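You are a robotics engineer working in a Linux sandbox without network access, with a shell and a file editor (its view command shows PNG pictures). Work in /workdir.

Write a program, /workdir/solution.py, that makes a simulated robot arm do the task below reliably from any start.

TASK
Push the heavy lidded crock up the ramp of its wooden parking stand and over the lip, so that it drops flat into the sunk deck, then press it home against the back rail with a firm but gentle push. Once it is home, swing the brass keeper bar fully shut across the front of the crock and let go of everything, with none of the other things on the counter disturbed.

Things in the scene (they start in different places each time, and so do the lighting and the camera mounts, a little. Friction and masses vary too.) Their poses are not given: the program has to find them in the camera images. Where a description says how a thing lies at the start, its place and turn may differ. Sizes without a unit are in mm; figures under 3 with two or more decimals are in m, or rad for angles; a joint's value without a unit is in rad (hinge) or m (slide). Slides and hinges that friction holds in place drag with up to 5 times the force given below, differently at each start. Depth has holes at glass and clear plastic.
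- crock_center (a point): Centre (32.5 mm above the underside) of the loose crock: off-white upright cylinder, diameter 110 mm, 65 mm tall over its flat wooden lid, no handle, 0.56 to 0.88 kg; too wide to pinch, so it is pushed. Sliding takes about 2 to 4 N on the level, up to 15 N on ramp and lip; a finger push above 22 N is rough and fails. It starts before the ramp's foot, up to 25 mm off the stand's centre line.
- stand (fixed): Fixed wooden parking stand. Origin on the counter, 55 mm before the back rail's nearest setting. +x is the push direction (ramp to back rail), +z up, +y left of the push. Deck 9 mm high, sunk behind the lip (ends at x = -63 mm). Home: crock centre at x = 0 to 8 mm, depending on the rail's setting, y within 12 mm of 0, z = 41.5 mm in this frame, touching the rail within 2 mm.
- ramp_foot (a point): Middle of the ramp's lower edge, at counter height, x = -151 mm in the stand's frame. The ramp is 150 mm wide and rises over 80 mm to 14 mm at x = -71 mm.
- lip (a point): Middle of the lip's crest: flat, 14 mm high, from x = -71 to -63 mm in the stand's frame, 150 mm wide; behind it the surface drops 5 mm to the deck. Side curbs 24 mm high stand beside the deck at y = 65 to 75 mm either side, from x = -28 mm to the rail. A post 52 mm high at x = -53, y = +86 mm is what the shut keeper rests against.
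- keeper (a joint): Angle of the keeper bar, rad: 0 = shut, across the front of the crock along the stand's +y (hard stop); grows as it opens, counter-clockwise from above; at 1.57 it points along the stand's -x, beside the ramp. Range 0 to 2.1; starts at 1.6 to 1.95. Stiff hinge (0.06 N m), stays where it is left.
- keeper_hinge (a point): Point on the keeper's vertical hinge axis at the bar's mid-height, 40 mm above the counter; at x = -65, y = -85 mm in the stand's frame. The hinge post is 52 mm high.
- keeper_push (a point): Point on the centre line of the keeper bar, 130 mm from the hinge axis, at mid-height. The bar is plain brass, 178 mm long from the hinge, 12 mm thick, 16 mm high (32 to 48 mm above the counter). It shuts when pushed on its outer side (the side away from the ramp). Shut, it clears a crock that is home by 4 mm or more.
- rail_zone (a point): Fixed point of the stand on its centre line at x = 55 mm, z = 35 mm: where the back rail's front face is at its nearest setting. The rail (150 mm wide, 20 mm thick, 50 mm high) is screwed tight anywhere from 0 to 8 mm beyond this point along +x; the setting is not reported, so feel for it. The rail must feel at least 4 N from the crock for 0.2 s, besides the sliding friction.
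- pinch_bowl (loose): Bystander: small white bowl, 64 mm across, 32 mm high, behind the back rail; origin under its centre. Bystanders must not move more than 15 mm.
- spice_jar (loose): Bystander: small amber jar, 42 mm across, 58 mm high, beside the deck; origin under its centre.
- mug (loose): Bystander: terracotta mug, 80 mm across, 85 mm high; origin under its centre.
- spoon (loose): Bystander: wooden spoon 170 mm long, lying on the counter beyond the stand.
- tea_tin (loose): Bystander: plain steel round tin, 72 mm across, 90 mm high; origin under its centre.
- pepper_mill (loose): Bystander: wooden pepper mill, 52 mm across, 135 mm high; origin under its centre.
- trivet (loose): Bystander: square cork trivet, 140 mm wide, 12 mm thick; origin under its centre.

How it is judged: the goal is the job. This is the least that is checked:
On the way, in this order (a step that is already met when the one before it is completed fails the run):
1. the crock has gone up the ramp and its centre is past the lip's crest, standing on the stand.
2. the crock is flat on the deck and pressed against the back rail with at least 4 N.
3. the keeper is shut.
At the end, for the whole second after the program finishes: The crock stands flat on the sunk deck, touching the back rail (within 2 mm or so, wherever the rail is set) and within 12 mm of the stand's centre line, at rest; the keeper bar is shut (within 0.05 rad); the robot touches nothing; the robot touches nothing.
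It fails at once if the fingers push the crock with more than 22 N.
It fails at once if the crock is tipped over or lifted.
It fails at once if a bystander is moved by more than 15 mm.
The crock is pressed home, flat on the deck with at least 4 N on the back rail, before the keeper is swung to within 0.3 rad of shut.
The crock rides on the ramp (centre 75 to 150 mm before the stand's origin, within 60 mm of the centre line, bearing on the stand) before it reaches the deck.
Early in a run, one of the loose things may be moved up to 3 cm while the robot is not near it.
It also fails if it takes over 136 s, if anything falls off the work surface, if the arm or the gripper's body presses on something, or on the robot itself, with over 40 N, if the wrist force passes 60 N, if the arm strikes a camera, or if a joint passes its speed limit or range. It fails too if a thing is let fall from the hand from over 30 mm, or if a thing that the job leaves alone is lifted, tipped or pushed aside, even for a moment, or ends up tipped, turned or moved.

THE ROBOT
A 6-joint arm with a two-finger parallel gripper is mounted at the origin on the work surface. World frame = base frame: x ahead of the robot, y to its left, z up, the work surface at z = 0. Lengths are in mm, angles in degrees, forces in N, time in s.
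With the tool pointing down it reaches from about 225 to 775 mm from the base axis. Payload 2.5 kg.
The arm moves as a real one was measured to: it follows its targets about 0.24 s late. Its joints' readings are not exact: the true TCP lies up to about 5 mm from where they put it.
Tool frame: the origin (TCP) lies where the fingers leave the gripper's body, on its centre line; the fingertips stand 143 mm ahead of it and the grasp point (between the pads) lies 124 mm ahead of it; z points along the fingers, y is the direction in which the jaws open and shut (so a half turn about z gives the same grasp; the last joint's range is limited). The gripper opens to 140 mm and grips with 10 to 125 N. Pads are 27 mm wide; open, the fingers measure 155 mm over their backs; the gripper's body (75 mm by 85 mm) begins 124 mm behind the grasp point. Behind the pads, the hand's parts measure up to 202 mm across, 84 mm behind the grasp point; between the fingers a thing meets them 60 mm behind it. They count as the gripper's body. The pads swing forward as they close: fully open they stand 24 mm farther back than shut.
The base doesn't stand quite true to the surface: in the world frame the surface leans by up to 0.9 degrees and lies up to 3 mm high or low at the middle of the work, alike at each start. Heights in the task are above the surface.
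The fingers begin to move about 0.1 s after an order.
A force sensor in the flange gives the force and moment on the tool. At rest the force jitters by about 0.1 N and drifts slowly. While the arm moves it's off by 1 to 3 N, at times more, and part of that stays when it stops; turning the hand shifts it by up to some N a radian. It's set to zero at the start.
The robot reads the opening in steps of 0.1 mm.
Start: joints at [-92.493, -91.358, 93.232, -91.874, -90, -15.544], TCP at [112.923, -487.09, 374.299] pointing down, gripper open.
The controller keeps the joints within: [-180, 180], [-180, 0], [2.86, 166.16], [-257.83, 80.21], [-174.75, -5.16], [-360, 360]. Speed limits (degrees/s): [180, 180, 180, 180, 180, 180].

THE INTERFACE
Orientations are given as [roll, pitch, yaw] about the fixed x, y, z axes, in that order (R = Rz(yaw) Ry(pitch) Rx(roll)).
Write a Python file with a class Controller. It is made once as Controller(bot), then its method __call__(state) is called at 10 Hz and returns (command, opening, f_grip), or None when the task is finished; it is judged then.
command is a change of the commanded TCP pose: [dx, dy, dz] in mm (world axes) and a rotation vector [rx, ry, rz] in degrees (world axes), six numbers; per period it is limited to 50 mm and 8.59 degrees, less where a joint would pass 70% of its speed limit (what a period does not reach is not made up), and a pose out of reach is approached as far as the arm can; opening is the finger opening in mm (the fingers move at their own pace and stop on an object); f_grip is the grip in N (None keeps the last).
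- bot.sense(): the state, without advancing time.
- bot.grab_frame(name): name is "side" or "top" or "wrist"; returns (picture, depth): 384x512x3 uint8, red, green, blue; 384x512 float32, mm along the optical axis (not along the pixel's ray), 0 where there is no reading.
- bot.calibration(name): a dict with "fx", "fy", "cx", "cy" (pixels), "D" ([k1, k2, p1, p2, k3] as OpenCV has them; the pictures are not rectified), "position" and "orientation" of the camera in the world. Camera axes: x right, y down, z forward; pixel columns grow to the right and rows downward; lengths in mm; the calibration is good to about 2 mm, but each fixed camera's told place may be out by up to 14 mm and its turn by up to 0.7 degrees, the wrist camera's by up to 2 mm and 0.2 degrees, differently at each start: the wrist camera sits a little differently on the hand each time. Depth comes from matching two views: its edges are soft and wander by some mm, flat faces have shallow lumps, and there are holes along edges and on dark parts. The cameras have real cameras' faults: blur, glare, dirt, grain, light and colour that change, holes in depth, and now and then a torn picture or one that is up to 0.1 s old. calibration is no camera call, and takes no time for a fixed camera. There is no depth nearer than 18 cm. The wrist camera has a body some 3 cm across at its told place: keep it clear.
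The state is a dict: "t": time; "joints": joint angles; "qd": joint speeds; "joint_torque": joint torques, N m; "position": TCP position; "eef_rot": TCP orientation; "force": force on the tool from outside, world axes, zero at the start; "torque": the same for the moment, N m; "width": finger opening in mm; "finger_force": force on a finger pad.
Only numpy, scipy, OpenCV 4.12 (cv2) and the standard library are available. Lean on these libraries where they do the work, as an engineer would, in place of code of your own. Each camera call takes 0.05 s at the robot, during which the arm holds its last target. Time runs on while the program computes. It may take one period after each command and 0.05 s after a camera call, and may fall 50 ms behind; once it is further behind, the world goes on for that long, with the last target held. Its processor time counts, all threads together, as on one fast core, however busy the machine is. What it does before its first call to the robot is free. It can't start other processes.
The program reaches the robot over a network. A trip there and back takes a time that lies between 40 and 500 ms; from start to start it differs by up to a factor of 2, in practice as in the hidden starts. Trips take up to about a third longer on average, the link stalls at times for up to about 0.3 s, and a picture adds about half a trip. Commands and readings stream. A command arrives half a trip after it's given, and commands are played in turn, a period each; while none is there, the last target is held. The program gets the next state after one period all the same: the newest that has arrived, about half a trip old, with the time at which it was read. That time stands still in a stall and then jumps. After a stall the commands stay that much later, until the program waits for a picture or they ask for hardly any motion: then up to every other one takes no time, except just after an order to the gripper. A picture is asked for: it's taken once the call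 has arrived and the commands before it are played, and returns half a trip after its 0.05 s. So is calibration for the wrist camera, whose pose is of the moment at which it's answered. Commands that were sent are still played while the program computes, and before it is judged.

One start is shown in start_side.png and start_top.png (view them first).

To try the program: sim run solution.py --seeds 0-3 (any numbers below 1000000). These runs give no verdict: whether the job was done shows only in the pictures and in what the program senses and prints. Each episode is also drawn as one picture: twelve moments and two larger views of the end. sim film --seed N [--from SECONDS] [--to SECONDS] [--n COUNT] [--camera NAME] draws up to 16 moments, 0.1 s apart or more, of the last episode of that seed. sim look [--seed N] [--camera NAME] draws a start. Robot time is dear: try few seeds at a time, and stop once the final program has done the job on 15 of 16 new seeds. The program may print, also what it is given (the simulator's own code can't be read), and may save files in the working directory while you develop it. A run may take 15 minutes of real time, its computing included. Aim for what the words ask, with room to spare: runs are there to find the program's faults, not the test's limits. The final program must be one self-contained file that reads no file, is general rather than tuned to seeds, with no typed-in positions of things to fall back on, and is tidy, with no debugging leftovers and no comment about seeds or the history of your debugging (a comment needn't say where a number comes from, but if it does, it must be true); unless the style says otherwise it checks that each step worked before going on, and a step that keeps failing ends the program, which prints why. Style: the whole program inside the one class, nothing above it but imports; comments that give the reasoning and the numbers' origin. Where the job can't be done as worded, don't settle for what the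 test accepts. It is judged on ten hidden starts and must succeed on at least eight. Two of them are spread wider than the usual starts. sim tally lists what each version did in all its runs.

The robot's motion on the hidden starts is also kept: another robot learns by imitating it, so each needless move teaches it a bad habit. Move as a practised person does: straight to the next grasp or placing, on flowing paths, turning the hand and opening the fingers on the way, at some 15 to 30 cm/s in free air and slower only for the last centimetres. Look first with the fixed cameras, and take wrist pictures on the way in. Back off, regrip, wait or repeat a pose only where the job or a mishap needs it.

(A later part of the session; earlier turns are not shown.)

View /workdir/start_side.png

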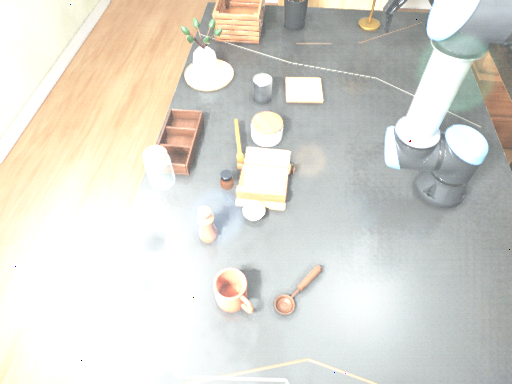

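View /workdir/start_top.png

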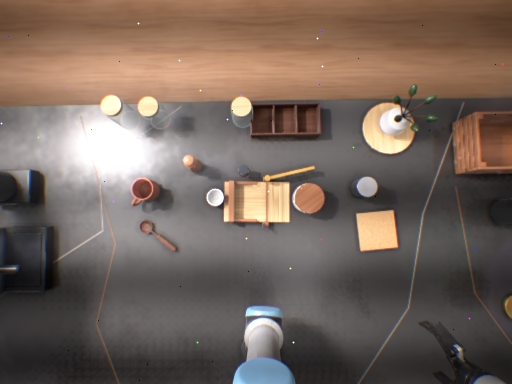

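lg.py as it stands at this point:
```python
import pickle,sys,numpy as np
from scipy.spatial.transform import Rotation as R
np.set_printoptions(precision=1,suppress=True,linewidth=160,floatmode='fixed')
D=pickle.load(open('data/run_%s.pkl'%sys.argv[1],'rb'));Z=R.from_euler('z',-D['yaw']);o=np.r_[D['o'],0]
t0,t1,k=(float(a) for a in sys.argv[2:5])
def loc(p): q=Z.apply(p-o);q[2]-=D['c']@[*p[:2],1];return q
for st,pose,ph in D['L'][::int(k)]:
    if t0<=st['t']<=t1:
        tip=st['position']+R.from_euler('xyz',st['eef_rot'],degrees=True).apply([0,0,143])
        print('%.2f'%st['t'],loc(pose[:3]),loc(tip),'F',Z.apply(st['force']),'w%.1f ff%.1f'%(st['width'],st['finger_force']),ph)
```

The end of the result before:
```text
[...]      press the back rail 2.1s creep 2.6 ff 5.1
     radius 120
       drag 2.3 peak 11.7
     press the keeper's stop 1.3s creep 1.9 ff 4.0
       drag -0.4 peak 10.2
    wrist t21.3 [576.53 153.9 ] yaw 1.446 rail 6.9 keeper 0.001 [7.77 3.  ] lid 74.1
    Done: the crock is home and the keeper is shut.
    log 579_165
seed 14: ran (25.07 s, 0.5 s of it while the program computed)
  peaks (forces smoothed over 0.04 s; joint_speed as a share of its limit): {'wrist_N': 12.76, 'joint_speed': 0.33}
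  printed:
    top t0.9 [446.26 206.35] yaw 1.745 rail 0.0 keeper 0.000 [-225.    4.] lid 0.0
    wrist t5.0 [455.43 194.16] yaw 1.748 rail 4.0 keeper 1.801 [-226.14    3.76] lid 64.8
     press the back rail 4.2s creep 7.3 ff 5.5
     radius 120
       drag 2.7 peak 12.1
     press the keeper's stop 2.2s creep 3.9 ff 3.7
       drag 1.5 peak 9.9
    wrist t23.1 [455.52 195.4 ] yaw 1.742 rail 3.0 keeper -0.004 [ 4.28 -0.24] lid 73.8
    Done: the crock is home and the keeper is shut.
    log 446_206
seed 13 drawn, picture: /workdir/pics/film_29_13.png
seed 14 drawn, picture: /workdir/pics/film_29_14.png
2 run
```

```bash
cd /workdir; cat solution.py; awk 'length>110' solution.py
```

```text
from collections import deque
from contextlib import suppress

import cv2
import numpy as np
from scipy.interpolate import PchipInterpolator
from scipy.optimize import least_squares
from scipy.spatial.transform import Rotation


class Controller:
    """Pushes the crock home with two fingertips, then swings the keeper shut.

    The job is a generator that yields one command per period. Units are mm, rad, N and s.
    A hand pose is [x, y, z, yaw, lean, opening]: the point between the fingertips, the
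    heading of the hand's camera side, and how far the tips lead the wrist.
    """

    class Failure(Exception):
        """A step did not work; the message says why."""

    # From the task's description. The stand's other dimensions are in stand_distance.
    PERIOD = 0.1
    FINGER_LENGTH = 143.0
    CROCK_RADIUS = 55.0
    HINGE = np.array([-65.0, -85.0])
    HALF_BAR = 6.0

    # The crock rears up by the ramp's 10 degrees. Leaning further than that keeps the
    # contact low, at the fingertips, instead of at the lid's rim.
    LEAN = np.radians(20)
    # Two tips this far apart cradle the round wall, so that the crock can be steered, while
    # their contact forces add up to little more than the push.
    CRADLE = 50.0
    GRIP = 60.0
    # Measured at contact: from between the tips to the cradled crock's centre, and from the
    # middle of the shut fingers to where they meet the bar, ahead and sideways.
    CRADLE_REACH = 56.0
    FINGER_AHEAD, FINGER_ASIDE = 7.5, 13.0

    # Measured against the rail: arm and fingers give about 4.3 N per mm of command, and a
    # command shows in the force reading about 7 periods later.
    STIFFNESS = 4.3
    DELAY = 7
    # On top of 2 to 4 N of sliding friction: twice the 4 N asked for, about half the rough 22 N.
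    PRESS = 9.0
    JAM = 18.0  # above the 15 N that ramp and lip may take

    FREE_SPEED = 280.0
    PUSH_SPEED = 80.0
    ACCELERATION = 600.0
    CELL = 4.0  # of height maps: about one pixel of the top camera
    TRIES = 3

    def __init__(self, bot):
        self.bot = bot
        self.forces = deque(maxlen=8)
        self.steps = self.job()

    def __call__(self, state):
        self.state = state
        self.forces.append(state["force"])
        try:
            return next(self.steps, None)
        except self.Failure as failure:
            print(f"Stopped: {failure}.")
            return None

    # ------------------------------------------------------------------ the job

    def job(self):
        self.start()
        self.look(self.survey, ("top", "side", "top"))
        yield from self.attempt(self.park_crock)
        yield from self.attempt(self.shut_keeper)
        # The picture that confirmed the keeper shows the crock too: its lid is 74 mm up on the deck.
        if abs(self.crock[0] - self.rail) > 5 or abs(self.crock[1]) > 12 or abs(self.lid - 74) > 2.5:
            raise self.Failure("the keeper is shut, but the crock is not flat against the rail")
        print("Done: the crock is home and the keeper is shut.")

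    def attempt(self, step):
        """Run a step; after a mishap get the hand clear and, a few times, run it again."""
        for left in reversed(range(self.TRIES)):
            try:
                return (yield from step())
            except self.Failure as failure:
                yield from self.withdraw()
                if not left:
                    raise
                print(f"Trying again: {failure}.")

    def look(self, measure, cameras=("wrist",) * TRIES):
        """Measure from one picture; if it is torn or full of holes, from the next."""
        for camera in cameras[:-1]:
            with suppress(self.Failure):
                return measure(*self.scan(camera))
        return measure(*self.scan(cameras[-1]))

    def start(self):
        """Note the starting pose and where the wrist camera sits on the hand."""
        self.tcp, self.turn = self.state["position"], self.rotation(self.state["eef_rot"])
        tip = self.tcp + self.turn.apply([0, 0, self.FINGER_LENGTH])
        self.pose = np.r_[tip, np.radians(self.state["eef_rot"][2]), 0, self.state["width"]]
        self.wrist = self.bot.calibration("wrist")
        self.wrist_offset = self.turn.inv().apply(self.wrist["position"] - self.tcp)
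        self.wrist_turn = self.turn.inv() * self.rotation(self.wrist["orientation"])

    def park_crock(self):
        """Look on the way in, push the crock up the ramp and press it against the rail."""
        # Right above where the push begins, and above the tallest bystander (135 mm). Leaning
        # further brings the rail into the picture; the open fingers leave the lid in view.
        x, y = self.crock
        yield from self.follow([[min(x - 80, -220), y, 225, 0, np.radians(29), 140, self.FREE_SPEED]])
        yield from self.settle()
        self.look(self.inspect)
        if self.keeper < 1.4:
            raise self.Failure("the keeper is in the crock's way")

        # Turning the hand shifts the force reading, so it is zeroed here.
        unloaded = self.push_force()
        # The stroke ends short of where the rail was seen, and the rest is felt. The camera
        # places the contact to about 2.5 mm; twice that error would still stay under 22 N.
        end = self.rail - 4
        for command in self.follow(self.push_stroke(end)):
            yield command
            if self.push_force() - unloaded > self.JAM:
                raise self.Failure("the crock jammed")
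        yield from self.press("the back rail", travel=16 - end)

    def push_stroke(self, end):
        """Knots that come down behind the crock and steer its centre to (end, 0)."""
        x0, y0 = self.crock
        # A parabola that joins the centre line before the curbs, which begin at x = -28.
        run = max(-40 - x0, 100)

        def knot(x, speed, rise=0):
            left = np.clip(1 - (x - x0) / run, 0, 1)
            heading = np.arctan(-2 * y0 * left / run)
            y = y0 * left**2 + min(x - x0, 0) * np.tan(heading)
            # The tips follow the crock's rear, which rises as it tips over the lip and then sinks
            # to the deck. They neither slip under it nor hold it up, and pass 8 mm over the lip.
            height = np.interp(max(x, x0), [-125, -65, -25, -5], [20, 36, 34, 27])
            tip = [x, y] - self.CRADLE_REACH * self.heading(heading)[:2]
            return [*tip, height + rise, heading, self.LEAN, self.CRADLE, speed]

        first = min(x0, end)
        knots = [knot(first - 24, self.FREE_SPEED, 70), knot(first - 20, 130, 14), knot(first - 8, 45)]
        for x in np.arange(first + 2, end - 6, 12):
            knots.append(knot(x, min(np.interp(x - first, [2, 26], [40, self.PUSH_SPEED]),
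                                     np.interp(x, [-50, -10], [self.PUSH_SPEED, 30]))))
        return knots + [knot(end, 15)]

    def shut_keeper(self):
        """Hop over the bar, sweep it round to its stop, and check from above."""
        radius, start = self.choose_radius(), self.keeper
        # The tips pass 24 mm up at their lowest corner: over the lip (14), below the bar (32 to 48).
        height = 28

        def knot(angle, gap, z, speed):
            return [*self.beside_keeper(radius, angle, gap), z, 0, self.LEAN, 0, speed]

        x, y, z = self.to_stand(self.pose)[:3]
        knots = []
        if z < 60:
            # Back away from the crock before rising, and be above the bar before crossing it.
            knots = [[x - 22, y, z + 9, 0, self.LEAN, self.CRADLE, 130],
                     [x - 70, y - 40, 78, 0, self.LEAN, self.CRADLE / 2, 220],
                     knot(start, -5, 80, 200)]
        knots += [knot(start, 18, 54, 130), knot(start, 10, height, 70)]
        # The sweep eases into the bar, and ends 2 mm short of the stop.
        last = 2 / radius
        for angle in np.linspace(max(start - 0.05, 2 * last), last, 12):
            speed = min(np.interp(start - angle, [0.05, 0.35], [60, 150]), np.interp(angle, [0, 0.4], [25, 150]))
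            knots.append(knot(angle, 0, height, speed))
        yield from self.follow(knots)
        yield from self.press("the keeper's stop", travel=12)
        self.keeper = 0.0
        yield from self.withdraw()
        yield from self.settle()
        self.look(self.inspect)
        if self.keeper > 0.035:
            raise self.Failure(f"the keeper is still {self.keeper:.2f} rad open")

    def beside_keeper(self, radius, angle, gap):
        """Where the shut fingers stand, a gap away from the bar's outer side."""
        finger = abs(np.cos(angle)) * self.FINGER_AHEAD + abs(np.sin(angle)) * self.FINGER_ASIDE
        return self.HINGE + self.turned([-(self.HALF_BAR + finger + gap), radius], angle)

    def choose_radius(self):
        """How far from the hinge to push: about 120 mm, unless something stands close by there."""
        xy, z = self.turned(self.seen[:, :2] - self.origin, -self.yaw), self.seen[:, 2]
        outside = (self.turned(xy - self.HINGE, -self.keeper)[:, 0] < -30) & (z > 20)
        xy, z = xy[outside], z[outside]
        # The hand leans back and widens from the shut tips to its knuckles.
        xy[:, 0] += (z - 28) * np.tan(self.LEAN)
        half_width = np.interp(z, [55, 120], [15, 65])

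        def room(radius):
            gaps = np.hypot(*(xy - self.beside_keeper(radius, self.keeper, 18)).T) - half_width
            return np.sort(np.r_[gaps, [15] * 6])[5]  # 15 mm is ample; a few stray points are noise

        return max((120, 100, 135, 80), key=room)

    def withdraw(self):
        """Back away from whatever the tips touch and rise to where the stand is in view."""
        x, y, z, *rest = self.to_stand(self.pose)
        if z < 60:
            yield from self.follow([[x - 20, y, z + 14, *rest, 150], [x - 60, y, 160, *rest, self.FREE_SPEED]])

    # ------------------------------------------------------------------ motion

    @staticmethod
    def rotation(angles):
        return Rotation.from_euler("xyz", angles, degrees=True)

    @staticmethod
    def heading(yaw):
        return np.array([np.cos(yaw), np.sin(yaw), 0])

    @staticmethod
    def turned(xy, angle):
        c, s = np.cos(angle), np.sin(angle)
        return np.asarray(xy) @ np.array([[c, s], [-s, c]])

    def to_world(self, pose):
        """A hand pose given in the stand's frame, with z above the counter."""
        xy = self.origin + self.turned(pose[:2], self.yaw)
        return np.r_[xy, pose[2] + self.counter @ [*xy, 1], pose[3] + self.yaw, pose[4:]]

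    def to_stand(self, pose):
        xy = self.turned(pose[:2] - self.origin, -self.yaw)
        return np.r_[xy, pose[2] - self.counter @ [*pose[:2], 1], pose[3] - self.yaw, pose[4:]]

    def command(self, pose):
        """The command that takes the hand from its last target to a pose in the world."""
        turn = Rotation.from_euler("xyz", [np.pi, -pose[4], pose[3]])
        tcp = pose[:3] - turn.apply([0, 0, self.FINGER_LENGTH])
        step = np.r_[tcp - self.tcp, (turn * self.turn.inv()).as_rotvec(degrees=True)]
        self.pose, self.tcp, self.turn = pose, tcp, turn
        return step, float(pose[5]), self.GRIP

    def follow(self, knots):
        """Move in one smooth stroke through knots of [stand-frame pose, top speed]."""
        knots = np.array([self.to_world(knot) for knot in knots])
        knots = np.vstack([np.r_[self.pose, knots[0, 6]], knots])

        def lengths(poses):
            # A radian counts as 210 mm, which at free speed keeps turns under the 86 deg/s limit.
            step = np.diff(poses, axis=0)
            return np.maximum(np.linalg.norm(step[:, :3], axis=1),
                              210 * np.linalg.norm(step[:, 3:5], axis=1)) + 1e-6

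        chord = np.r_[0, np.cumsum(lengths(knots))]
        path = PchipInterpolator(chord, knots)(np.linspace(0, chord[-1], 400))
        ds, speed = lengths(path), path[:, 6].copy()
        speed[[0, -1]] = 0
        gain = 2 * self.ACCELERATION * np.r_[0, np.cumsum(ds)]
        rising = np.minimum.accumulate(speed**2 - gain) + gain
        falling = np.minimum.accumulate((speed**2 + gain)[::-1])[::-1] - gain
        speed = np.sqrt(np.maximum(np.minimum(rising, falling), 0))
        time = np.r_[0, np.cumsum(2 * ds / (speed[1:] + speed[:-1]))]
        ticks = np.linspace(0, time[-1], int(np.ceil(time[-1] / self.PERIOD)) + 1)[1:]
        for pose in PchipInterpolator(time, path[:, :6])(ticks):
            yield self.command(pose)

    def push_force(self, samples=1):
        """The force against the push direction, offset by the sensor's drift."""
        return -np.median(list(self.forces)[-samples:], axis=0) @ self.heading(self.yaw)

    def press(self, what, travel):
        """Creep along the stand's +x until the force has stayed PRESS above the sliding drag."""
        drag = self.push_force(self.forces.maxlen)
        unfelt = deque(maxlen=self.DELAY)
        held, read_at = 0, None
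        for _ in range(150):
            step = 0
            if self.state["t"] != read_at:  # while the link stalls, the hand waits
                read_at = self.state["t"]
                missing = self.PRESS - (self.push_force() - drag)
                held = held + 1 if missing < 1.5 else 0
                if held == 3:
                    return
                # Steps not felt yet count as if they had met the stop, so the force cannot run away.
                step = np.clip(missing / self.STIFFNESS - sum(unfelt), 0, 0.27)
                unfelt.append(step)
            travel -= step
            if travel < 0:
                break
            yield self.command(self.pose + np.r_[step * self.heading(self.yaw), 0, 0, 0])
        raise self.Failure(f"{what} was not felt")

    def settle(self):
        """Let the lagging arm catch up; the trip to the camera covers the last millimetres."""
        for _ in range(30):
            if np.linalg.norm(self.state["position"] - self.tcp) < 3:
                return
            yield self.command(self.pose)
        raise self.Failure("the arm did not reach its viewing pose")

    # ------------------------------------------------------------------ vision

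    def scan(self, name):
        """One depth picture as points [x, y, height above the counter], and the counter's plane."""
        depth = self.bot.grab_frame(name)[1]
        if name == "wrist":
            camera, state = self.wrist, self.bot.sense()
            hand = self.rotation(state["eef_rot"])
            place, turn = state["position"] + hand.apply(self.wrist_offset), hand * self.wrist_turn
        else:
            camera = self.bot.calibration(name)
            place, turn = camera["position"], self.rotation(camera["orientation"])
        v, u = np.nonzero(depth > 0)
        if len(u) < 5000:
            raise self.Failure(f"the {name} camera gives no depth")
        matrix = np.array([[camera["fx"], 0, camera["cx"]], [0, camera["fy"], camera["cy"]], [0, 0, 1]])
        rays = cv2.undistortPoints(np.c_[u, v].astype(np.float32)[:, None], matrix, camera["D"])[:, 0]
        points = turn.apply(np.c_[rays, np.ones(len(u))] * depth[v, u, None]) + place
        # Keep what lies ahead of the base, within reach, and is not far off the counter's level.
        points = points[(points[:, 0] > 150) & (np.hypot(*points[:, :2].T) < 900)
                        & (points[:, 2] > -40) & (points[:, 2] < 160)]
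        low = points[points[:, 2] < 40][::7]
        if len(low) < 500:
            raise self.Failure(f"the {name} camera does not see the counter")
        basis = np.c_[low[:, :2], np.ones(len(low))]
        plane = np.array([0, 0, np.median(low[:, 2])])
        for band in (15, 10, 6, 4, 3, 3):
            flat = np.abs(low[:, 2] - basis @ plane) < band
            plane = np.linalg.lstsq(basis[flat], low[flat, 2], rcond=None)[0]
        points[:, 2] -= points[:, :2] @ plane[:2] + plane[2]
        return points, plane

    def height_map(self, points):
        """Highest point per cell (NaN where nothing was seen), and the place of cell (0, 0)."""
        corner = points[:, :2].min(axis=0) - 80
        cells = np.rint((points[:, :2] - corner) / self.CELL).astype(int)
        heights = np.full(cells.max(axis=0) + 21, np.nan)
        np.fmax.at(heights, tuple(cells.T), points[:, 2])
        return heights.astype(np.float32), corner

    def find_crock(self, points):
        """The lid's centre and height. It is the only 110 mm disc 65 to 80 mm up."""
        heights, corner = self.height_map(points)
        evidence = np.where((heights > 56) & (heights < 86), 1.0, -1.0) * np.isfinite(heights)
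        offsets = np.arange(-17, 18) * self.CELL
        radius = np.hypot(*np.meshgrid(offsets, offsets))
        disc = (radius < 53) * 1.0 - ((radius > 59) & (radius < 69))
        score = cv2.filter2D(evidence, -1, disc, borderType=cv2.BORDER_CONSTANT) / np.abs(disc).sum()
        if score.max() < 0.35:
            raise self.Failure("the crock was not found")
        centre = corner + self.CELL * np.array(np.unravel_index(score.argmax(), score.shape))
        lid = points[(np.hypot(*(points[:, :2] - centre).T) < 66) & (points[:, 2] > 58) & (points[:, 2] < 90)]
        # The robust loss ignores the part of the outline that the fingers hide.
        outline = cv2.convexHull(lid[:, :2].astype(np.float32))[:, 0]
        fit = least_squares(lambda c: np.hypot(*(outline - c).T) - self.CROCK_RADIUS, centre,
                            loss="cauchy", f_scale=2.0)
        return fit.x, np.median(lid[:, 2])

    def stand_distance(self, xy, z, rail, keeper):
        """Distance of stand-frame points from the surface of the stand and the counter."""
        x, y = xy.T

        def solid(*slabs):
            beyond = np.array([np.maximum(low - value, value - high) for value, low, high in slabs])
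            return np.linalg.norm(np.maximum(beyond, 0), axis=0) + np.minimum(beyond.max(axis=0), 0)

        width = (y, -75, 75)
        across, along = self.turned(xy - self.HINGE, -keeper).T
        # The posts' radii and the block under the stop post were read off wrist depth pictures.
        return np.min([
            z,
            solid((x, -151, -63), width, (z - np.interp(x, [-151, -71], [0, 14]), -50, 0)),  # ramp, lip
            solid((x, -71, 85), width, (z, -50, 9)),  # deck
            solid((x, -28, 60), (np.abs(y), 65, 75), (z, -50, 24)),  # curbs
            solid((x - rail, 55, 75), width, (z, -50, 50)),  # rail
            solid((np.hypot(across, along), -50, 10), (z, -50, 52)),  # hinge post
            solid((np.hypot(x + 53, y - 86), -50, 6), (z, -50, 52)),  # stop post
            solid((x, -72, -48), (y, 76, 94), (z, -50, 28)),  # its block
            solid((along, 0, 178), (across, -self.HALF_BAR, self.HALF_BAR), (z, 32, 48)),  # bar
        ], axis=0)

    def match_stand(self, points, guesses):
        """Origin and yaw of the best match to the stand's relief near any (origin, yaw) guess."""
        heights, corner = self.height_map(points)
        # The relief leaves out the keeper's side, since the bar's angle is not known yet. Heights
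        # are capped so that ramp, deck and curbs count too: a rail alone resembles any wall.
        cap = 20
        x, y = np.meshgrid(np.arange(-140, 81, self.CELL), np.arange(-72, 101, self.CELL))
        post, walls = np.hypot(x + 53, y - 86) < 9, (x > 58) | ((x > -28) & (np.abs(y) > 65))
        relief = np.select([post, np.abs(y) > 75, walls, x > -63], [cap, 0, cap, 9],
                           np.interp(x, [-151, -71], [0, 14])).astype(np.float32)
        margin = 18  # cells: covers the crock's spread before the ramp and the top camera's error
        first = np.array([x[0, 0], y[0, 0]]) - margin * self.CELL
        size = (x.shape[1] + 2 * margin, x.shape[0] + 2 * margin)

        def total(image, power):
            return cv2.matchTemplate(image, relief**power, cv2.TM_CCORR)

        matches = []
        for origin, yaw in guesses:
            warp = np.c_[self.turned(np.eye(2), yaw).T, (origin + self.turned(first, yaw) - corner) / self.CELL]
            patch = cv2.warpAffine(heights, warp[::-1].copy(), size, borderValue=np.nan,
                                   flags=cv2.INTER_NEAREST | cv2.WARP_INVERSE_MAP)
            # Normalised correlation over the cells that were seen: holes must not count.
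            seen, patch = np.isfinite(patch).astype(np.float32), np.clip(np.nan_to_num(patch), -3, cap)
            count, sum_patch, sum_relief = total(seen, 0) + 1, total(patch, 0), total(seen, 1)
            spread = (total(patch**2, 0) - sum_patch**2 / count) * (total(seen, 2) - sum_relief**2 / count)
            scores = (total(patch, 1) - sum_patch * sum_relief / count) / np.sqrt(np.maximum(spread, 1))
            _, score, _, cell = cv2.minMaxLoc(scores * (count > 0.4 * relief.size))
            matches.append((score, origin + self.turned((np.array(cell) - margin) * self.CELL, yaw), yaw))
        score, origin, yaw = max(matches, key=lambda match: match[0])
        if score < 0.6:  # in trials the stand scored about 0.8, other things about 0.5
            raise self.Failure("the stand was not found")
        return origin, yaw

    def fit_stand(self, points, origin, yaw):
        """Refine the stand's pose; returns origin, yaw, the rail's setting and the keeper's angle."""
        points = points[(points[:, 2] > 4) & (points[:, 2] < 56)]
        xy = self.turned(points[:, :2] - origin, -yaw)
        angles = np.arange(-0.1, 2.2, 0.02)
        raised = xy[points[:, 2] > 33] - self.HINGE
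        votes = []
        for angle in angles:
            across, along = self.turned(raised, -angle).T
            on_bar = along[(np.abs(across) < 8) & (along > 20) & (along < 170)]
            votes.append(np.minimum(np.histogram(on_bar, 15, (20, 170))[0], 4).sum() + 1e-3 * len(on_bar))
        if max(votes) < 20:
            raise self.Failure("the keeper was not found")
        keeper = angles[np.argmax(votes)]
        near = np.flatnonzero(self.stand_distance(xy, points[:, 2], 4, keeper) < 12)
        points = points[near[::len(near) // 4000 + 1]]

        def misfit(p):
            return self.stand_distance(self.turned(points[:, :2] - p[:2], -p[2]), points[:, 2], p[3], p[4])

        fit = least_squares(misfit, [*origin, yaw, 4, keeper], x_scale=[1, 1, 0.01, 1, 0.01],
                            loss="cauchy", f_scale=1.5, xtol=1e-5, ftol=1e-4, max_nfev=25)
        if np.mean(np.abs(fit.fun) < 3) < 0.45:
            raise self.Failure("the stand's shape does not fit the picture")
        origin, (yaw, rail, keeper) = fit.x[:2], fit.x[2:]
        # A rail that is out of view is felt for from its nearest setting.
        xy = self.turned(points[:, :2] - origin, -yaw)
        on_rail = (np.abs(xy[:, 0] - 65 - rail) < 14) & (np.abs(xy[:, 1]) < 62) & (points[:, 2] > 16)
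        return origin, yaw, np.clip(rail, 0, 8) if on_rail.sum() > 25 else 0.0, keeper

    def survey(self, points, counter):
        """Find the crock and the stand with a fixed camera, to within its 30 mm or so."""
        crock, _ = self.find_crock(points)
        # The crock starts on the stand's axis, just before the ramp: only the yaw is open.
        yaws = np.radians(np.arange(-180, 180, 4))
        self.origin, self.yaw = self.match_stand(points, [(crock + 245 * self.heading(a)[:2], a) for a in yaws])
        self.crock, self.counter = self.turned(crock - self.origin, -self.yaw), counter

    def inspect(self, points, counter):
        """Measure everything with the wrist camera, which is true to a few millimetres."""
        crock, lid = self.find_crock(points)
        # The crock may stand on the stand, and must not be taken for part of it.
        points = points[np.hypot(*(points[:, :2] - crock).T) > self.CROCK_RADIUS + 8]
        guess = self.match_stand(points, [(self.origin, self.yaw + a) for a in (-0.04, 0, 0.04)])
        self.origin, self.yaw, self.rail, self.keeper = self.fit_stand(points, *guess)
        self.crock = self.turned(crock - self.origin, -self.yaw)
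        self.seen, self.counter, self.lid = points, counter, lid
            speed = min(np.interp(start - angle, [0.05, 0.35], [60, 150]), np.interp(angle, [0, 0.4], [25, 150]))
            yield from self.follow([[x - 20, y, z + 14, *rest, 150], [x - 60, y, 160, *rest, self.FREE_SPEED]])
            warp = np.c_[self.turned(np.eye(2), yaw).T, (origin + self.turned(first, yaw) - corner) / self.CELL]
        self.origin, self.yaw = self.match_stand(points, [(crock + 245 * self.heading(a)[:2], a) for a in yaws])
```

```bash
cd /workdir; python3 - <<'E'
s=open('solution.py').read()
def r(a,b):
    global s
    assert a in s,a; s=s.replace(a,b)
r("[60, 150]), np.interp(angle","[60, 150]),\n                        np.interp(angle")
r("*rest, 150], [x - 60","*rest, 150],\n                                    [x - 60")
r("""            warp = np.c_[self.turned(np.eye(2), yaw).T, (origin + self.turned(first, yaw) - corner) / self.CELL]
""","""            shift = (origin + self.turned(first, yaw) - corner) / self.CELL
            warp = np.c_[self.turned(np.eye(2), yaw).T, shift]
""")
r("""        # The crock starts on the stand's axis, just before the ramp: only the yaw is open.
        yaws = np.radians(np.arange(-180, 180, 4))
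        self.origin, self.yaw = self.match_stand(points, [(crock + 245 * self.heading(a)[:2], a) for a in yaws])
""","""        # The crock starts just before the ramp, so the stand lies about 245 mm off, in any direction.
        guesses = [(crock + 245 * self.heading(a)[:2], a) for a in np.radians(np.arange(-180, 180, 4))]
        self.origin, self.yaw = self.match_stand(points, guesses)
""")
r("# The tips pass 24 mm up at their lowest corner: over the lip (14), below the bar (32 to 48).","# High enough to clear the lip (14 mm), low enough to meet the whole bar (32 to 48 mm).")
r("""        speed[[0, -1]] = 0
""","""        # Start and end at rest, and keep the change of speed within the acceleration limit.
        speed[[0, -1]] = 0
""")
r("""        basis = np.c_[low""","""        # Refit the plane to an ever thinner band, until only the counter is left in it.
        basis = np.c_[low""")
r("""        angles = np.arange(-0.1, 2.2, 0.02)
""","""        # The bar lies at the angle that has raised points along most of its length.
        angles = np.arange(-0.1, 2.2, 0.02)
""")
r("""        if self.keeper > 0.035:
""","""        if self.keeper > 0.035:  # 0.05 counts as shut; the rest is left for the camera's error
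""")
r("""                step = np.clip(missing""","""                # The largest step, 2.7 mm/s, is about what that allows while the crock still slides.
                step = np.clip(missing""")
open('solution.py','w').write(s)
E
sim run solution.py --seeds 100-107 | grep -v printed
```

```text
seed 100: ran (24.84 s, 0.5 s of it while the program computed)
  peaks (forces smoothed over 0.04 s; joint_speed as a share of its limit): {'wrist_N': 14.52, 'joint_speed': 0.33}
    Done: the crock is home and the keeper is shut.
seed 101: ran (24.93 s, 0.48 s of it while the program computed)
  peaks (forces smoothed over 0.04 s; joint_speed as a share of its limit): {'wrist_N': 12.19, 'joint_speed': 0.34}
    Done: the crock is home and the keeper is shut.
seed 102: ran (21.82 s, 0.52 s of it while the program computed)
  peaks (forces smoothed over 0.04 s; joint_speed as a share of its limit): {'wrist_N': 11.98, 'joint_speed': 0.32}
    Done: the crock is home and the keeper is shut.
seed 103: ran (23.81 s, 0.53 s of it while the program computed)
  peaks (forces smoothed over 0.04 s; joint_speed as a share of its limit): {'wrist_N': 12.53, 'joint_speed': 0.29}
    Done: the crock is home and the keeper is shut.
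seed 104: ran (24.15 s, 0.47 s of it while the program computed)
  peaks (forces smoothed over 0.04 s; joint_speed as a share of its limit): {'wrist_N': 12.91, 'joint_speed': 0.36}
    Done: the crock is home and the keeper is shut.
seed 105: ran (22.02 s, 0.46 s of it while the program computed)
  peaks (forces smoothed over 0.04 s; joint_speed as a share of its limit): {'wrist_N': 11.75, 'joint_speed': 0.31}
    Done: the crock is home and the keeper is shut.
seed 106: ran (22.48 s, 0.48 s of it while the program computed)
  peaks (forces smoothed over 0.04 s; joint_speed as a share of its limit): {'wrist_N': 13.2, 'joint_speed': 0.31}
    Done: the crock is home and the keeper is shut.
seed 107: ran (21.77 s, 0.51 s of it while the program computed)
  peaks (forces smoothed over 0.04 s; joint_speed as a share of its limit): {'wrist_N': 11.62, 'joint_speed': 0.34}
    Done: the crock is home and the keeper is shut.
seed 100 drawn, picture: /workdir/pics/film_37_100.png
seed 101 drawn, picture: /workdir/pics/film_37_101.png
seed 102 drawn, picture: /workdir/pics/film_37_102.png
seed 103 drawn, picture: /workdir/pics/film_37_103.png
seed 104 drawn, picture: /workdir/pics/film_37_104.png
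seed 105 drawn, picture: /workdir/pics/film_37_105.png
seed 106 drawn, picture: /workdir/pics/film_37_106.png
seed 107 drawn, picture: /workdir/pics/film_37_107.png
8 run
```

```bash
cd /workdir; sim run solution.py --seeds 108-115 | grep -v -e printed -e drawn; sim tally; python3 - <<'E'
import cv2,glob,numpy as np
ims=[]
for s in range(100,116):
    im=cv2.imread(sorted(glob.glob(f'pics/film_*_{s}.png'))[-1]);im=cv2.resize(im[675:,:600],(440,330));cv2.putText(im,str(s),(5,320),0,.7,(0,255,255),2);ims.append(im)
cv2.imwrite('pics/ends.png',np.vstack([np.hstack(ims[i:i+4]) for i in range(0,16,4)]))
E
```

View /workdir/pics/ends.png

```text
seed 108: ran (24.95 s, 0.53 s of it while the program computed)
  peaks (forces smoothed over 0.04 s; joint_speed as a share of its limit): {'wrist_N': 11.7, 'joint_speed': 0.36}
    Done: the crock is home and the keeper is shut.
seed 109: ran (22.8 s, 0.52 s of it while the program computed)
  peaks (forces smoothed over 0.04 s; joint_speed as a share of its limit): {'wrist_N': 11.66, 'joint_speed': 0.35}
    Done: the crock is home and the keeper is shut.
seed 110: ran (24.82 s, 0.53 s of it while the program computed)
  peaks (forces smoothed over 0.04 s; joint_speed as a share of its limit): {'wrist_N': 11.23, 'joint_speed': 0.35}
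    Done: the crock is home and the keeper is shut.
seed 111: ran (23.16 s, 0.45 s of it while the program computed)
  peaks (forces smoothed over 0.04 s; joint_speed as a share of its limit): {'wrist_N': 10.55, 'joint_speed': 0.4}
    Done: the crock is home and the keeper is shut.
seed 112: ran (23.16 s, 0.49 s of it while the program computed)
  peaks (forces smoothed over 0.04 s; joint_speed as a share of its limit): {'wrist_N': 11.2, 'joint_speed': 0.32}
    Done: the crock is home and the keeper is shut.
seed 113: ran (21.24 s, 0.47 s of it while the program computed)
  peaks (forces smoothed over 0.04 s; joint_speed as a share of its limit): {'wrist_N': 14.08, 'joint_speed': 0.36}
    Done: the crock is home and the keeper is shut.
seed 114: ran (24.15 s, 0.47 s of it while the program computed)
  peaks (forces smoothed over 0.04 s; joint_speed as a share of its limit): {'wrist_N': 11.75, 'joint_speed': 0.37}
    Done: the crock is home and the keeper is shut.
seed 115: ran (21.63 s, 0.48 s of it while the program computed)
  peaks (forces smoothed over 0.04 s; joint_speed as a share of its limit): {'wrist_N': 18.68, 'joint_speed': 0.44}
    Done: the crock is home and the keeper is shut.
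8 run
version 1, cap.py: 8 runs, on seeds 0-7; peak wrist force 0 N, highest fall 0 mm, largest shift of a thing to be left alone 0 mm
version 2, e1.py: 4 runs, on seeds 0-3; peak wrist force 0 N, highest fall 0 mm, largest shift of a thing to be left alone 0 mm
version 3, dev.py: 2 runs, on seeds 0-1; peak wrist force 21 N, highest fall 0 mm, largest shift of a thing to be left alone 0 mm
version 4, dev.py: 4 runs, on seeds 0-3; peak wrist force 13 N, highest fall 0 mm, largest shift of a thing to be left alone 0 mm
version 5, dev.py: 8 runs, on seeds 4-11; peak wrist force 14 N, highest fall 0 mm, largest shift of a thing to be left alone 0 mm
version 6, dev1.py: 1 runs, on seeds 12; peak wrist force 11 N, highest fall 0 mm, largest shift of a thing to be left alone 0 mm
version 7, dev2.py: 2 runs, on seeds 13-14; peak wrist force 13 N, highest fall 0 mm, largest shift of a thing to be left alone 0 mm
version 8, solution.py as it stands: 16 runs, on seeds 100-115; peak wrist force 19 N, highest fall 0 mm, largest shift of a thing to be left alone 0 mm
```

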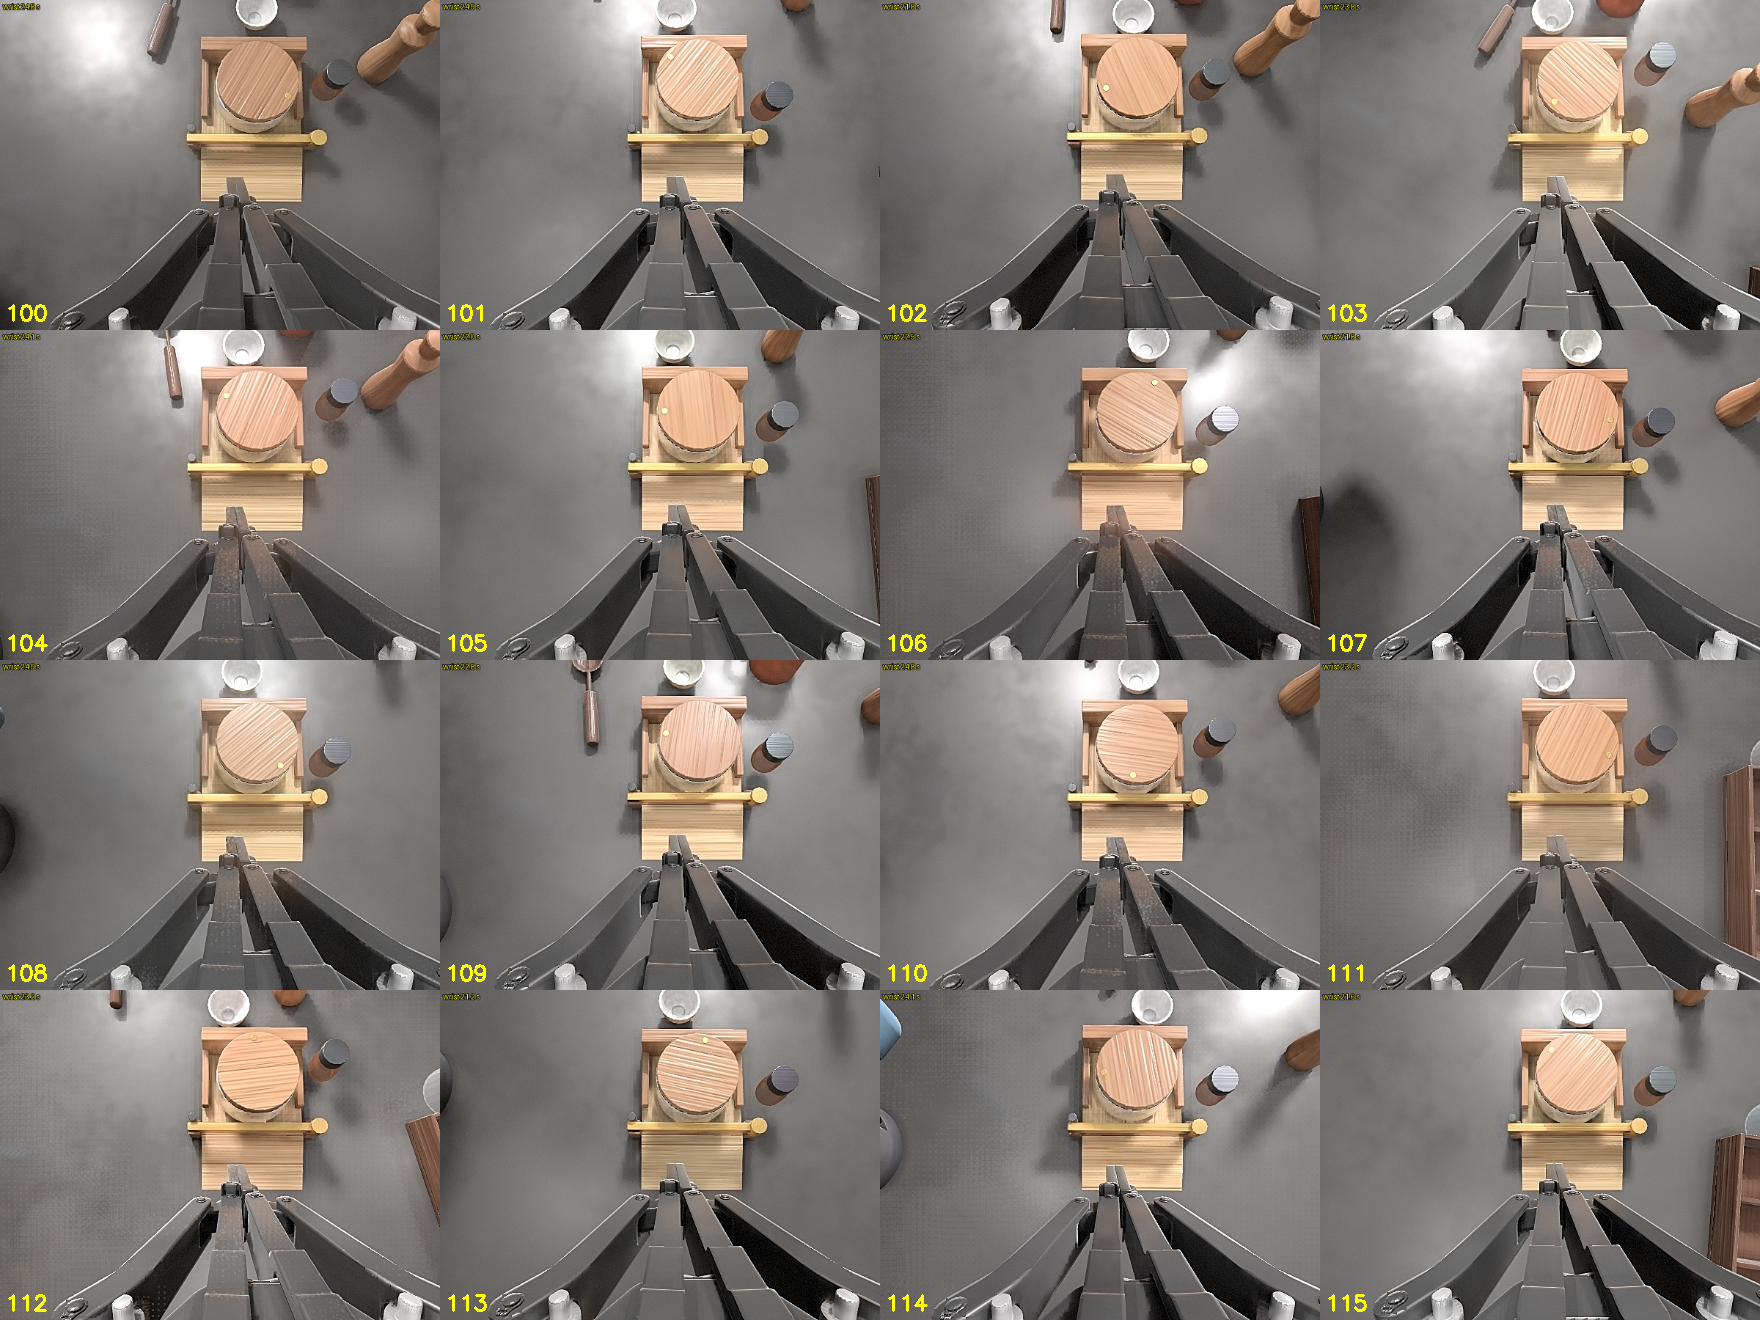

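```bash
cd /workdir; cat solution.py hook.py > dev.py; sim run dev.py --seeds 115 | tee o.txt; python3 lg.py $(awk '/log /{print $2}' o.txt) 9 21 2 | cut -c1-120
```

```text
seed 115: ran (22.15 s, 0.49 s of it while the program computed)
  peaks (forces smoothed over 0.04 s; joint_speed as a share of its limit): {'wrist_N': 18.3, 'joint_speed': 0.44}
  printed:
    top t1.0 [559.    66.99] yaw 1.745 rail 0.0 keeper 0.000 [-261.  -20.] lid 0.0
    wrist t5.1 [571.57  67.28] yaw 1.726 rail 1.2 keeper 1.754 [-258.85  -19.59] lid 64.7
     press the back rail 2.4s creep 3.4 ff 4.5
     radius 120
       drag 1.7 peak 10.4
     press the keeper's stop 0.8s creep 1.6 ff 6.8
       drag 1.9 peak 18.9
    wrist t20.2 [571.7   66.83] yaw 1.724 rail 1.2 keeper -0.002 [ 2.79 -0.28] lid 73.7
    Done: the crock is home and the keeper is shut.
    log 558_66
seed 115 drawn, picture: /workdir/pics/film_46_115.png
1 run
9.18 [-110.8   -0.9   34.2] [-160.1   -4.9   24.3] F [-4.8 -5.8 -2.5] w50.0 ff1.5 attempt/park_crock
9.38 [-95.7  -0.1  33.4] [-144.8   -3.4   28.3] F [-4.3 -5.2 -2.0] w50.0 ff1.5 attempt/park_crock
9.58 [-83.8  -0.0  32.7] [-129.6   -2.4   32.5] F [-5.7 -5.4  0.8] w50.0 ff1.6 attempt/park_crock
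9.78 [-74.7  -0.0  30.4] [-113.8   -1.2   33.8] F [-3.7 -4.7 -1.4] w50.0 ff0.8 attempt/park_crock
9.98 [-67.7  -0.0  28.4] [-98.9  -0.4  33.4] F [-3.8 -5.0 -0.6] w50.0 ff0.7 attempt/park_crock
10.18 [-62.5  -0.0  26.9] [-86.6  -0.2  32.6] F [-3.4 -5.1 -0.6] w50.0 ff0.8 attempt/park_crock
10.38 [-59.1  -0.0  25.8] [-77.0  -0.2  30.9] F [-4.3 -4.9  0.9] w50.0 ff1.1 attempt/park_crock
10.58 [-58.1  -0.0  25.6] [-69.6  -0.1  28.9] F [-4.4 -5.1  1.6] w50.0 ff1.1 attempt/park_crock/press/press
10.78 [-57.6  -0.0  25.6] [-64.1  -0.1  27.3] F [-4.4 -4.8  0.7] w50.0 ff1.2 attempt/park_crock/press/press
10.98 [-57.0  -0.0  25.6] [-60.4  -0.1  26.2] F [-5.0 -5.0  1.0] w50.0 ff1.2 attempt/park_crock/press/press
11.18 [-56.5  -0.0  25.6] [-58.9  -0.1  25.8] F [-5.0 -5.0  1.2] w50.0 ff1.2 attempt/park_crock/press/press
11.38 [-56.2  -0.0  25.6] [-58.1  -0.1  25.7] F [-5.0 -4.6  1.4] w50.0 ff1.3 attempt/park_crock/press/press
11.58 [-55.7  -0.0  25.6] [-57.5  -0.1  25.7] F [-5.2 -4.4  1.1] w50.0 ff1.4 attempt/park_crock/press/press
11.78 [-55.5  -0.0  25.6] [-57.2  -0.2  25.8] F [-6.7 -4.4  1.3] w50.0 ff2.1 attempt/park_crock/press/press
11.98 [-55.4  -0.0  25.6] [-57.1  -0.2  25.7] F [-8.6 -4.0  2.0] w50.0 ff2.8 attempt/park_crock/press/press
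12.18 [-55.4  -0.0  25.6] [-56.9  -0.2  25.7] F [-10.2  -3.8   1.8] w50.0 ff3.5 attempt/park_crock/press/press
12.38 [-55.1  -0.0  25.5] [-56.8  -0.2  25.8] F [-10.9  -3.8   2.4] w50.0 ff3.9 attempt/park_crock/press/press
12.58 [-55.1  -0.0  25.5] [-56.7  -0.2  25.8] F [-11.6  -3.7   2.0] w50.0 ff4.1 attempt/park_crock/press/press
12.78 [-55.0  -0.0  25.5] [-56.7  -0.2  25.8] F [-11.9  -3.9   2.4] w50.0 ff4.2 attempt/park_crock/press/press
12.98 [-57.7   0.3  26.5] [-56.7  -0.2  25.8] F [-12.5  -4.0   2.5] w50.0 ff4.5 attempt/shut_keeper/follow
13.18 [-77.2  -0.1  34.7] [-56.6  -0.2  25.8] F [-12.5  -3.8   2.6] w50.0 ff4.7 attempt/shut_keeper/follow
13.38 [-96.1  -9.2  52.1] [-56.6  -0.2  25.8] F [-12.5  -4.2   2.2] w50.1 ff4.7 attempt/shut_keeper/follow
13.58 [-116.4  -30.2   73.1] [-59.5   0.3  27.1] F [-1.2 -4.4 -0.2] w50.0 ff0.0 attempt/shut_keeper/follow
13.78 [-144.0  -62.1   77.4] [-74.5  -1.0  34.6] F [-1.7 -4.7 -1.1] w48.3 ff0.0 attempt/shut_keeper/follow
13.98 [-168.7  -96.1   78.2] [-93.0  -9.6  50.0] F [-2.8 -4.1 -0.9] w38.1 ff0.0 attempt/shut_keeper/follow
14.18 [-179.0 -131.9   73.5] [-114.2  -29.2   67.8] F [-0.8 -4.1 -0.4] w22.5 ff0.0 attempt/shut_keeper/follow
14.38 [-175.4 -144.3   48.3] [-139.7  -58.2   76.0] F [-2.4 -4.3 -0.2] w9.4 ff0.0 attempt/shut_keeper/follow
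14.58 [-176.3 -139.7   29.5] [-163.7  -91.5   78.3] F [-1.8 -4.6  0.6] w0.4 ff0.0 attempt/shut_keeper/follow
14.78 [-178.9 -128.1   26.4] [-175.2 -123.8   71.9] F [-2.4 -5.7  0.1] w0.0 ff0.0 attempt/shut_keeper/follow
14.98 [-181.7 -116.5   26.5] [-175.8 -139.0   52.3] F [-3.1 -5.8  1.0] w0.0 ff0.0 attempt/shut_keeper/follow
15.18 [-185.0 -100.4   26.5] [-176.4 -138.3   34.6] F [-2.6 -5.8 -0.2] w0.0 ff0.0 attempt/shut_keeper/follow
15.38 [-185.6  -73.3   26.6] [-178.6 -129.5   28.1] F [-2.4 -5.7 -0.1] w0.0 ff0.0 attempt/shut_keeper/follow
15.58 [-179.5  -44.7   26.6] [-181.3 -118.4   27.1] F [-0.1 -6.8  1.5] w-0.0 ff0.9 attempt/shut_keeper/follow
15.78 [-166.4  -18.5   26.7] [-184.2 -102.0   26.7] F [-1.5 -7.3 -0.8] w-0.0 ff0.9 attempt/shut_keeper/follow
15.98 [-147.5    3.8   26.7] [-184.8  -77.7   26.8] F [-0.4 -9.0 -0.8] w-0.0 ff1.1 attempt/shut_keeper/follow
16.18 [-124.2   20.6   26.7] [-179.7  -50.3   27.0] F [-1.0 -8.2 -0.1] w-0.0 ff1.1 attempt/shut_keeper/follow
16.38 [-104.0   29.4   26.7] [-168.0  -24.2   27.1] F [-4.3 -8.9 -0.7] w-0.0 ff1.1 attempt/shut_keeper/follow
16.58 [-90.8  32.9  26.7] [-150.2   -1.5   27.2] F [-4.2 -8.1 -0.5] w-0.0 ff1.1 attempt/shut_keeper/follow
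16.78 [-82.3  34.5  26.7] [-128.5   15.8   27.1] F [-4.7 -8.2  0.4] w-0.0 ff1.0 attempt/shut_keeper/follow
16.98 [-80.0  34.7  26.7] [-108.7   26.2   27.0] F [-4.9 -6.8 -1.5] w-0.0 ff1.0 attempt/shut_keeper/press/press
17.18 [-79.5  34.7  26.7] [-94.3  31.3  26.8] F [-3.9 -7.0 -0.6] w-0.0 ff1.0 attempt/shut_keeper/press/press
17.38 [-78.9  34.7  26.7] [-85.1  33.6  26.8] F [-4.1 -7.0 -1.0] w-0.0 ff1.0 attempt/shut_keeper/press/press
17.58 [-78.7  34.7  26.7] [-82.2  34.1  26.9] F [-12.2  -7.7  -1.1] w0.0 ff4.4 attempt/shut_keeper/press/press
17.78 [-81.1  34.7  28.0] [-81.8  34.1  27.0] F [-17.1  -8.2  -2.0] w0.0 ff6.8 attempt/shut_keeper/withdraw/follow
17.98 [-98.7  34.7  40.7] [-81.6  34.1  27.0] F [-20.1  -8.4  -1.8] w0.0 ff8.2 attempt/shut_keeper/withdraw/follow
18.18 [-114.9   34.7   65.4] [-81.6  34.1  27.0] F [-20.8  -7.8  -2.2] w0.0 ff8.7 attempt/shut_keeper/withdraw/follow
18.38 [-128.6   34.7   96.0] [-83.4  34.8  28.6] F [-2.4 -5.8 -2.9] w0.0 ff0.8 attempt/shut_keeper/withdraw/follow
18.58 [-137.2   34.6  133.9] [-96.1  34.6  40.4] F [-2.3 -4.7 -0.6] w0.0 ff0.0 attempt/shut_keeper/withdraw/follow
18.78 [-138.7   34.6  156.0] [-112.0   34.4   62.3] F [-2.2 -5.9 -0.6] w0.0 ff0.0 attempt/shut_keeper/withdraw/follow
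18.98 [-138.7   34.6  158.8] [-125.9   34.2   91.8] F [-2.3 -4.4  0.3] w0.0 ff0.0 attempt/shut_keeper/settle
19.18 [-138.7   34.6  158.8] [-135.0   34.0  125.9] F [-3.4 -4.5 -0.7] w0.0 ff0.0 attempt/shut_keeper/settle
19.38 [-138.7   34.6  158.8] [-138.1   34.3  149.0] F [-2.4 -5.3 -1.3] w0.0 ff0.0 attempt/shut_keeper/settle
19.58 [-138.7   34.6  158.8] [-138.6   34.5  156.7] F [-1.9 -5.9 -0.1] w0.0 ff0.0
```

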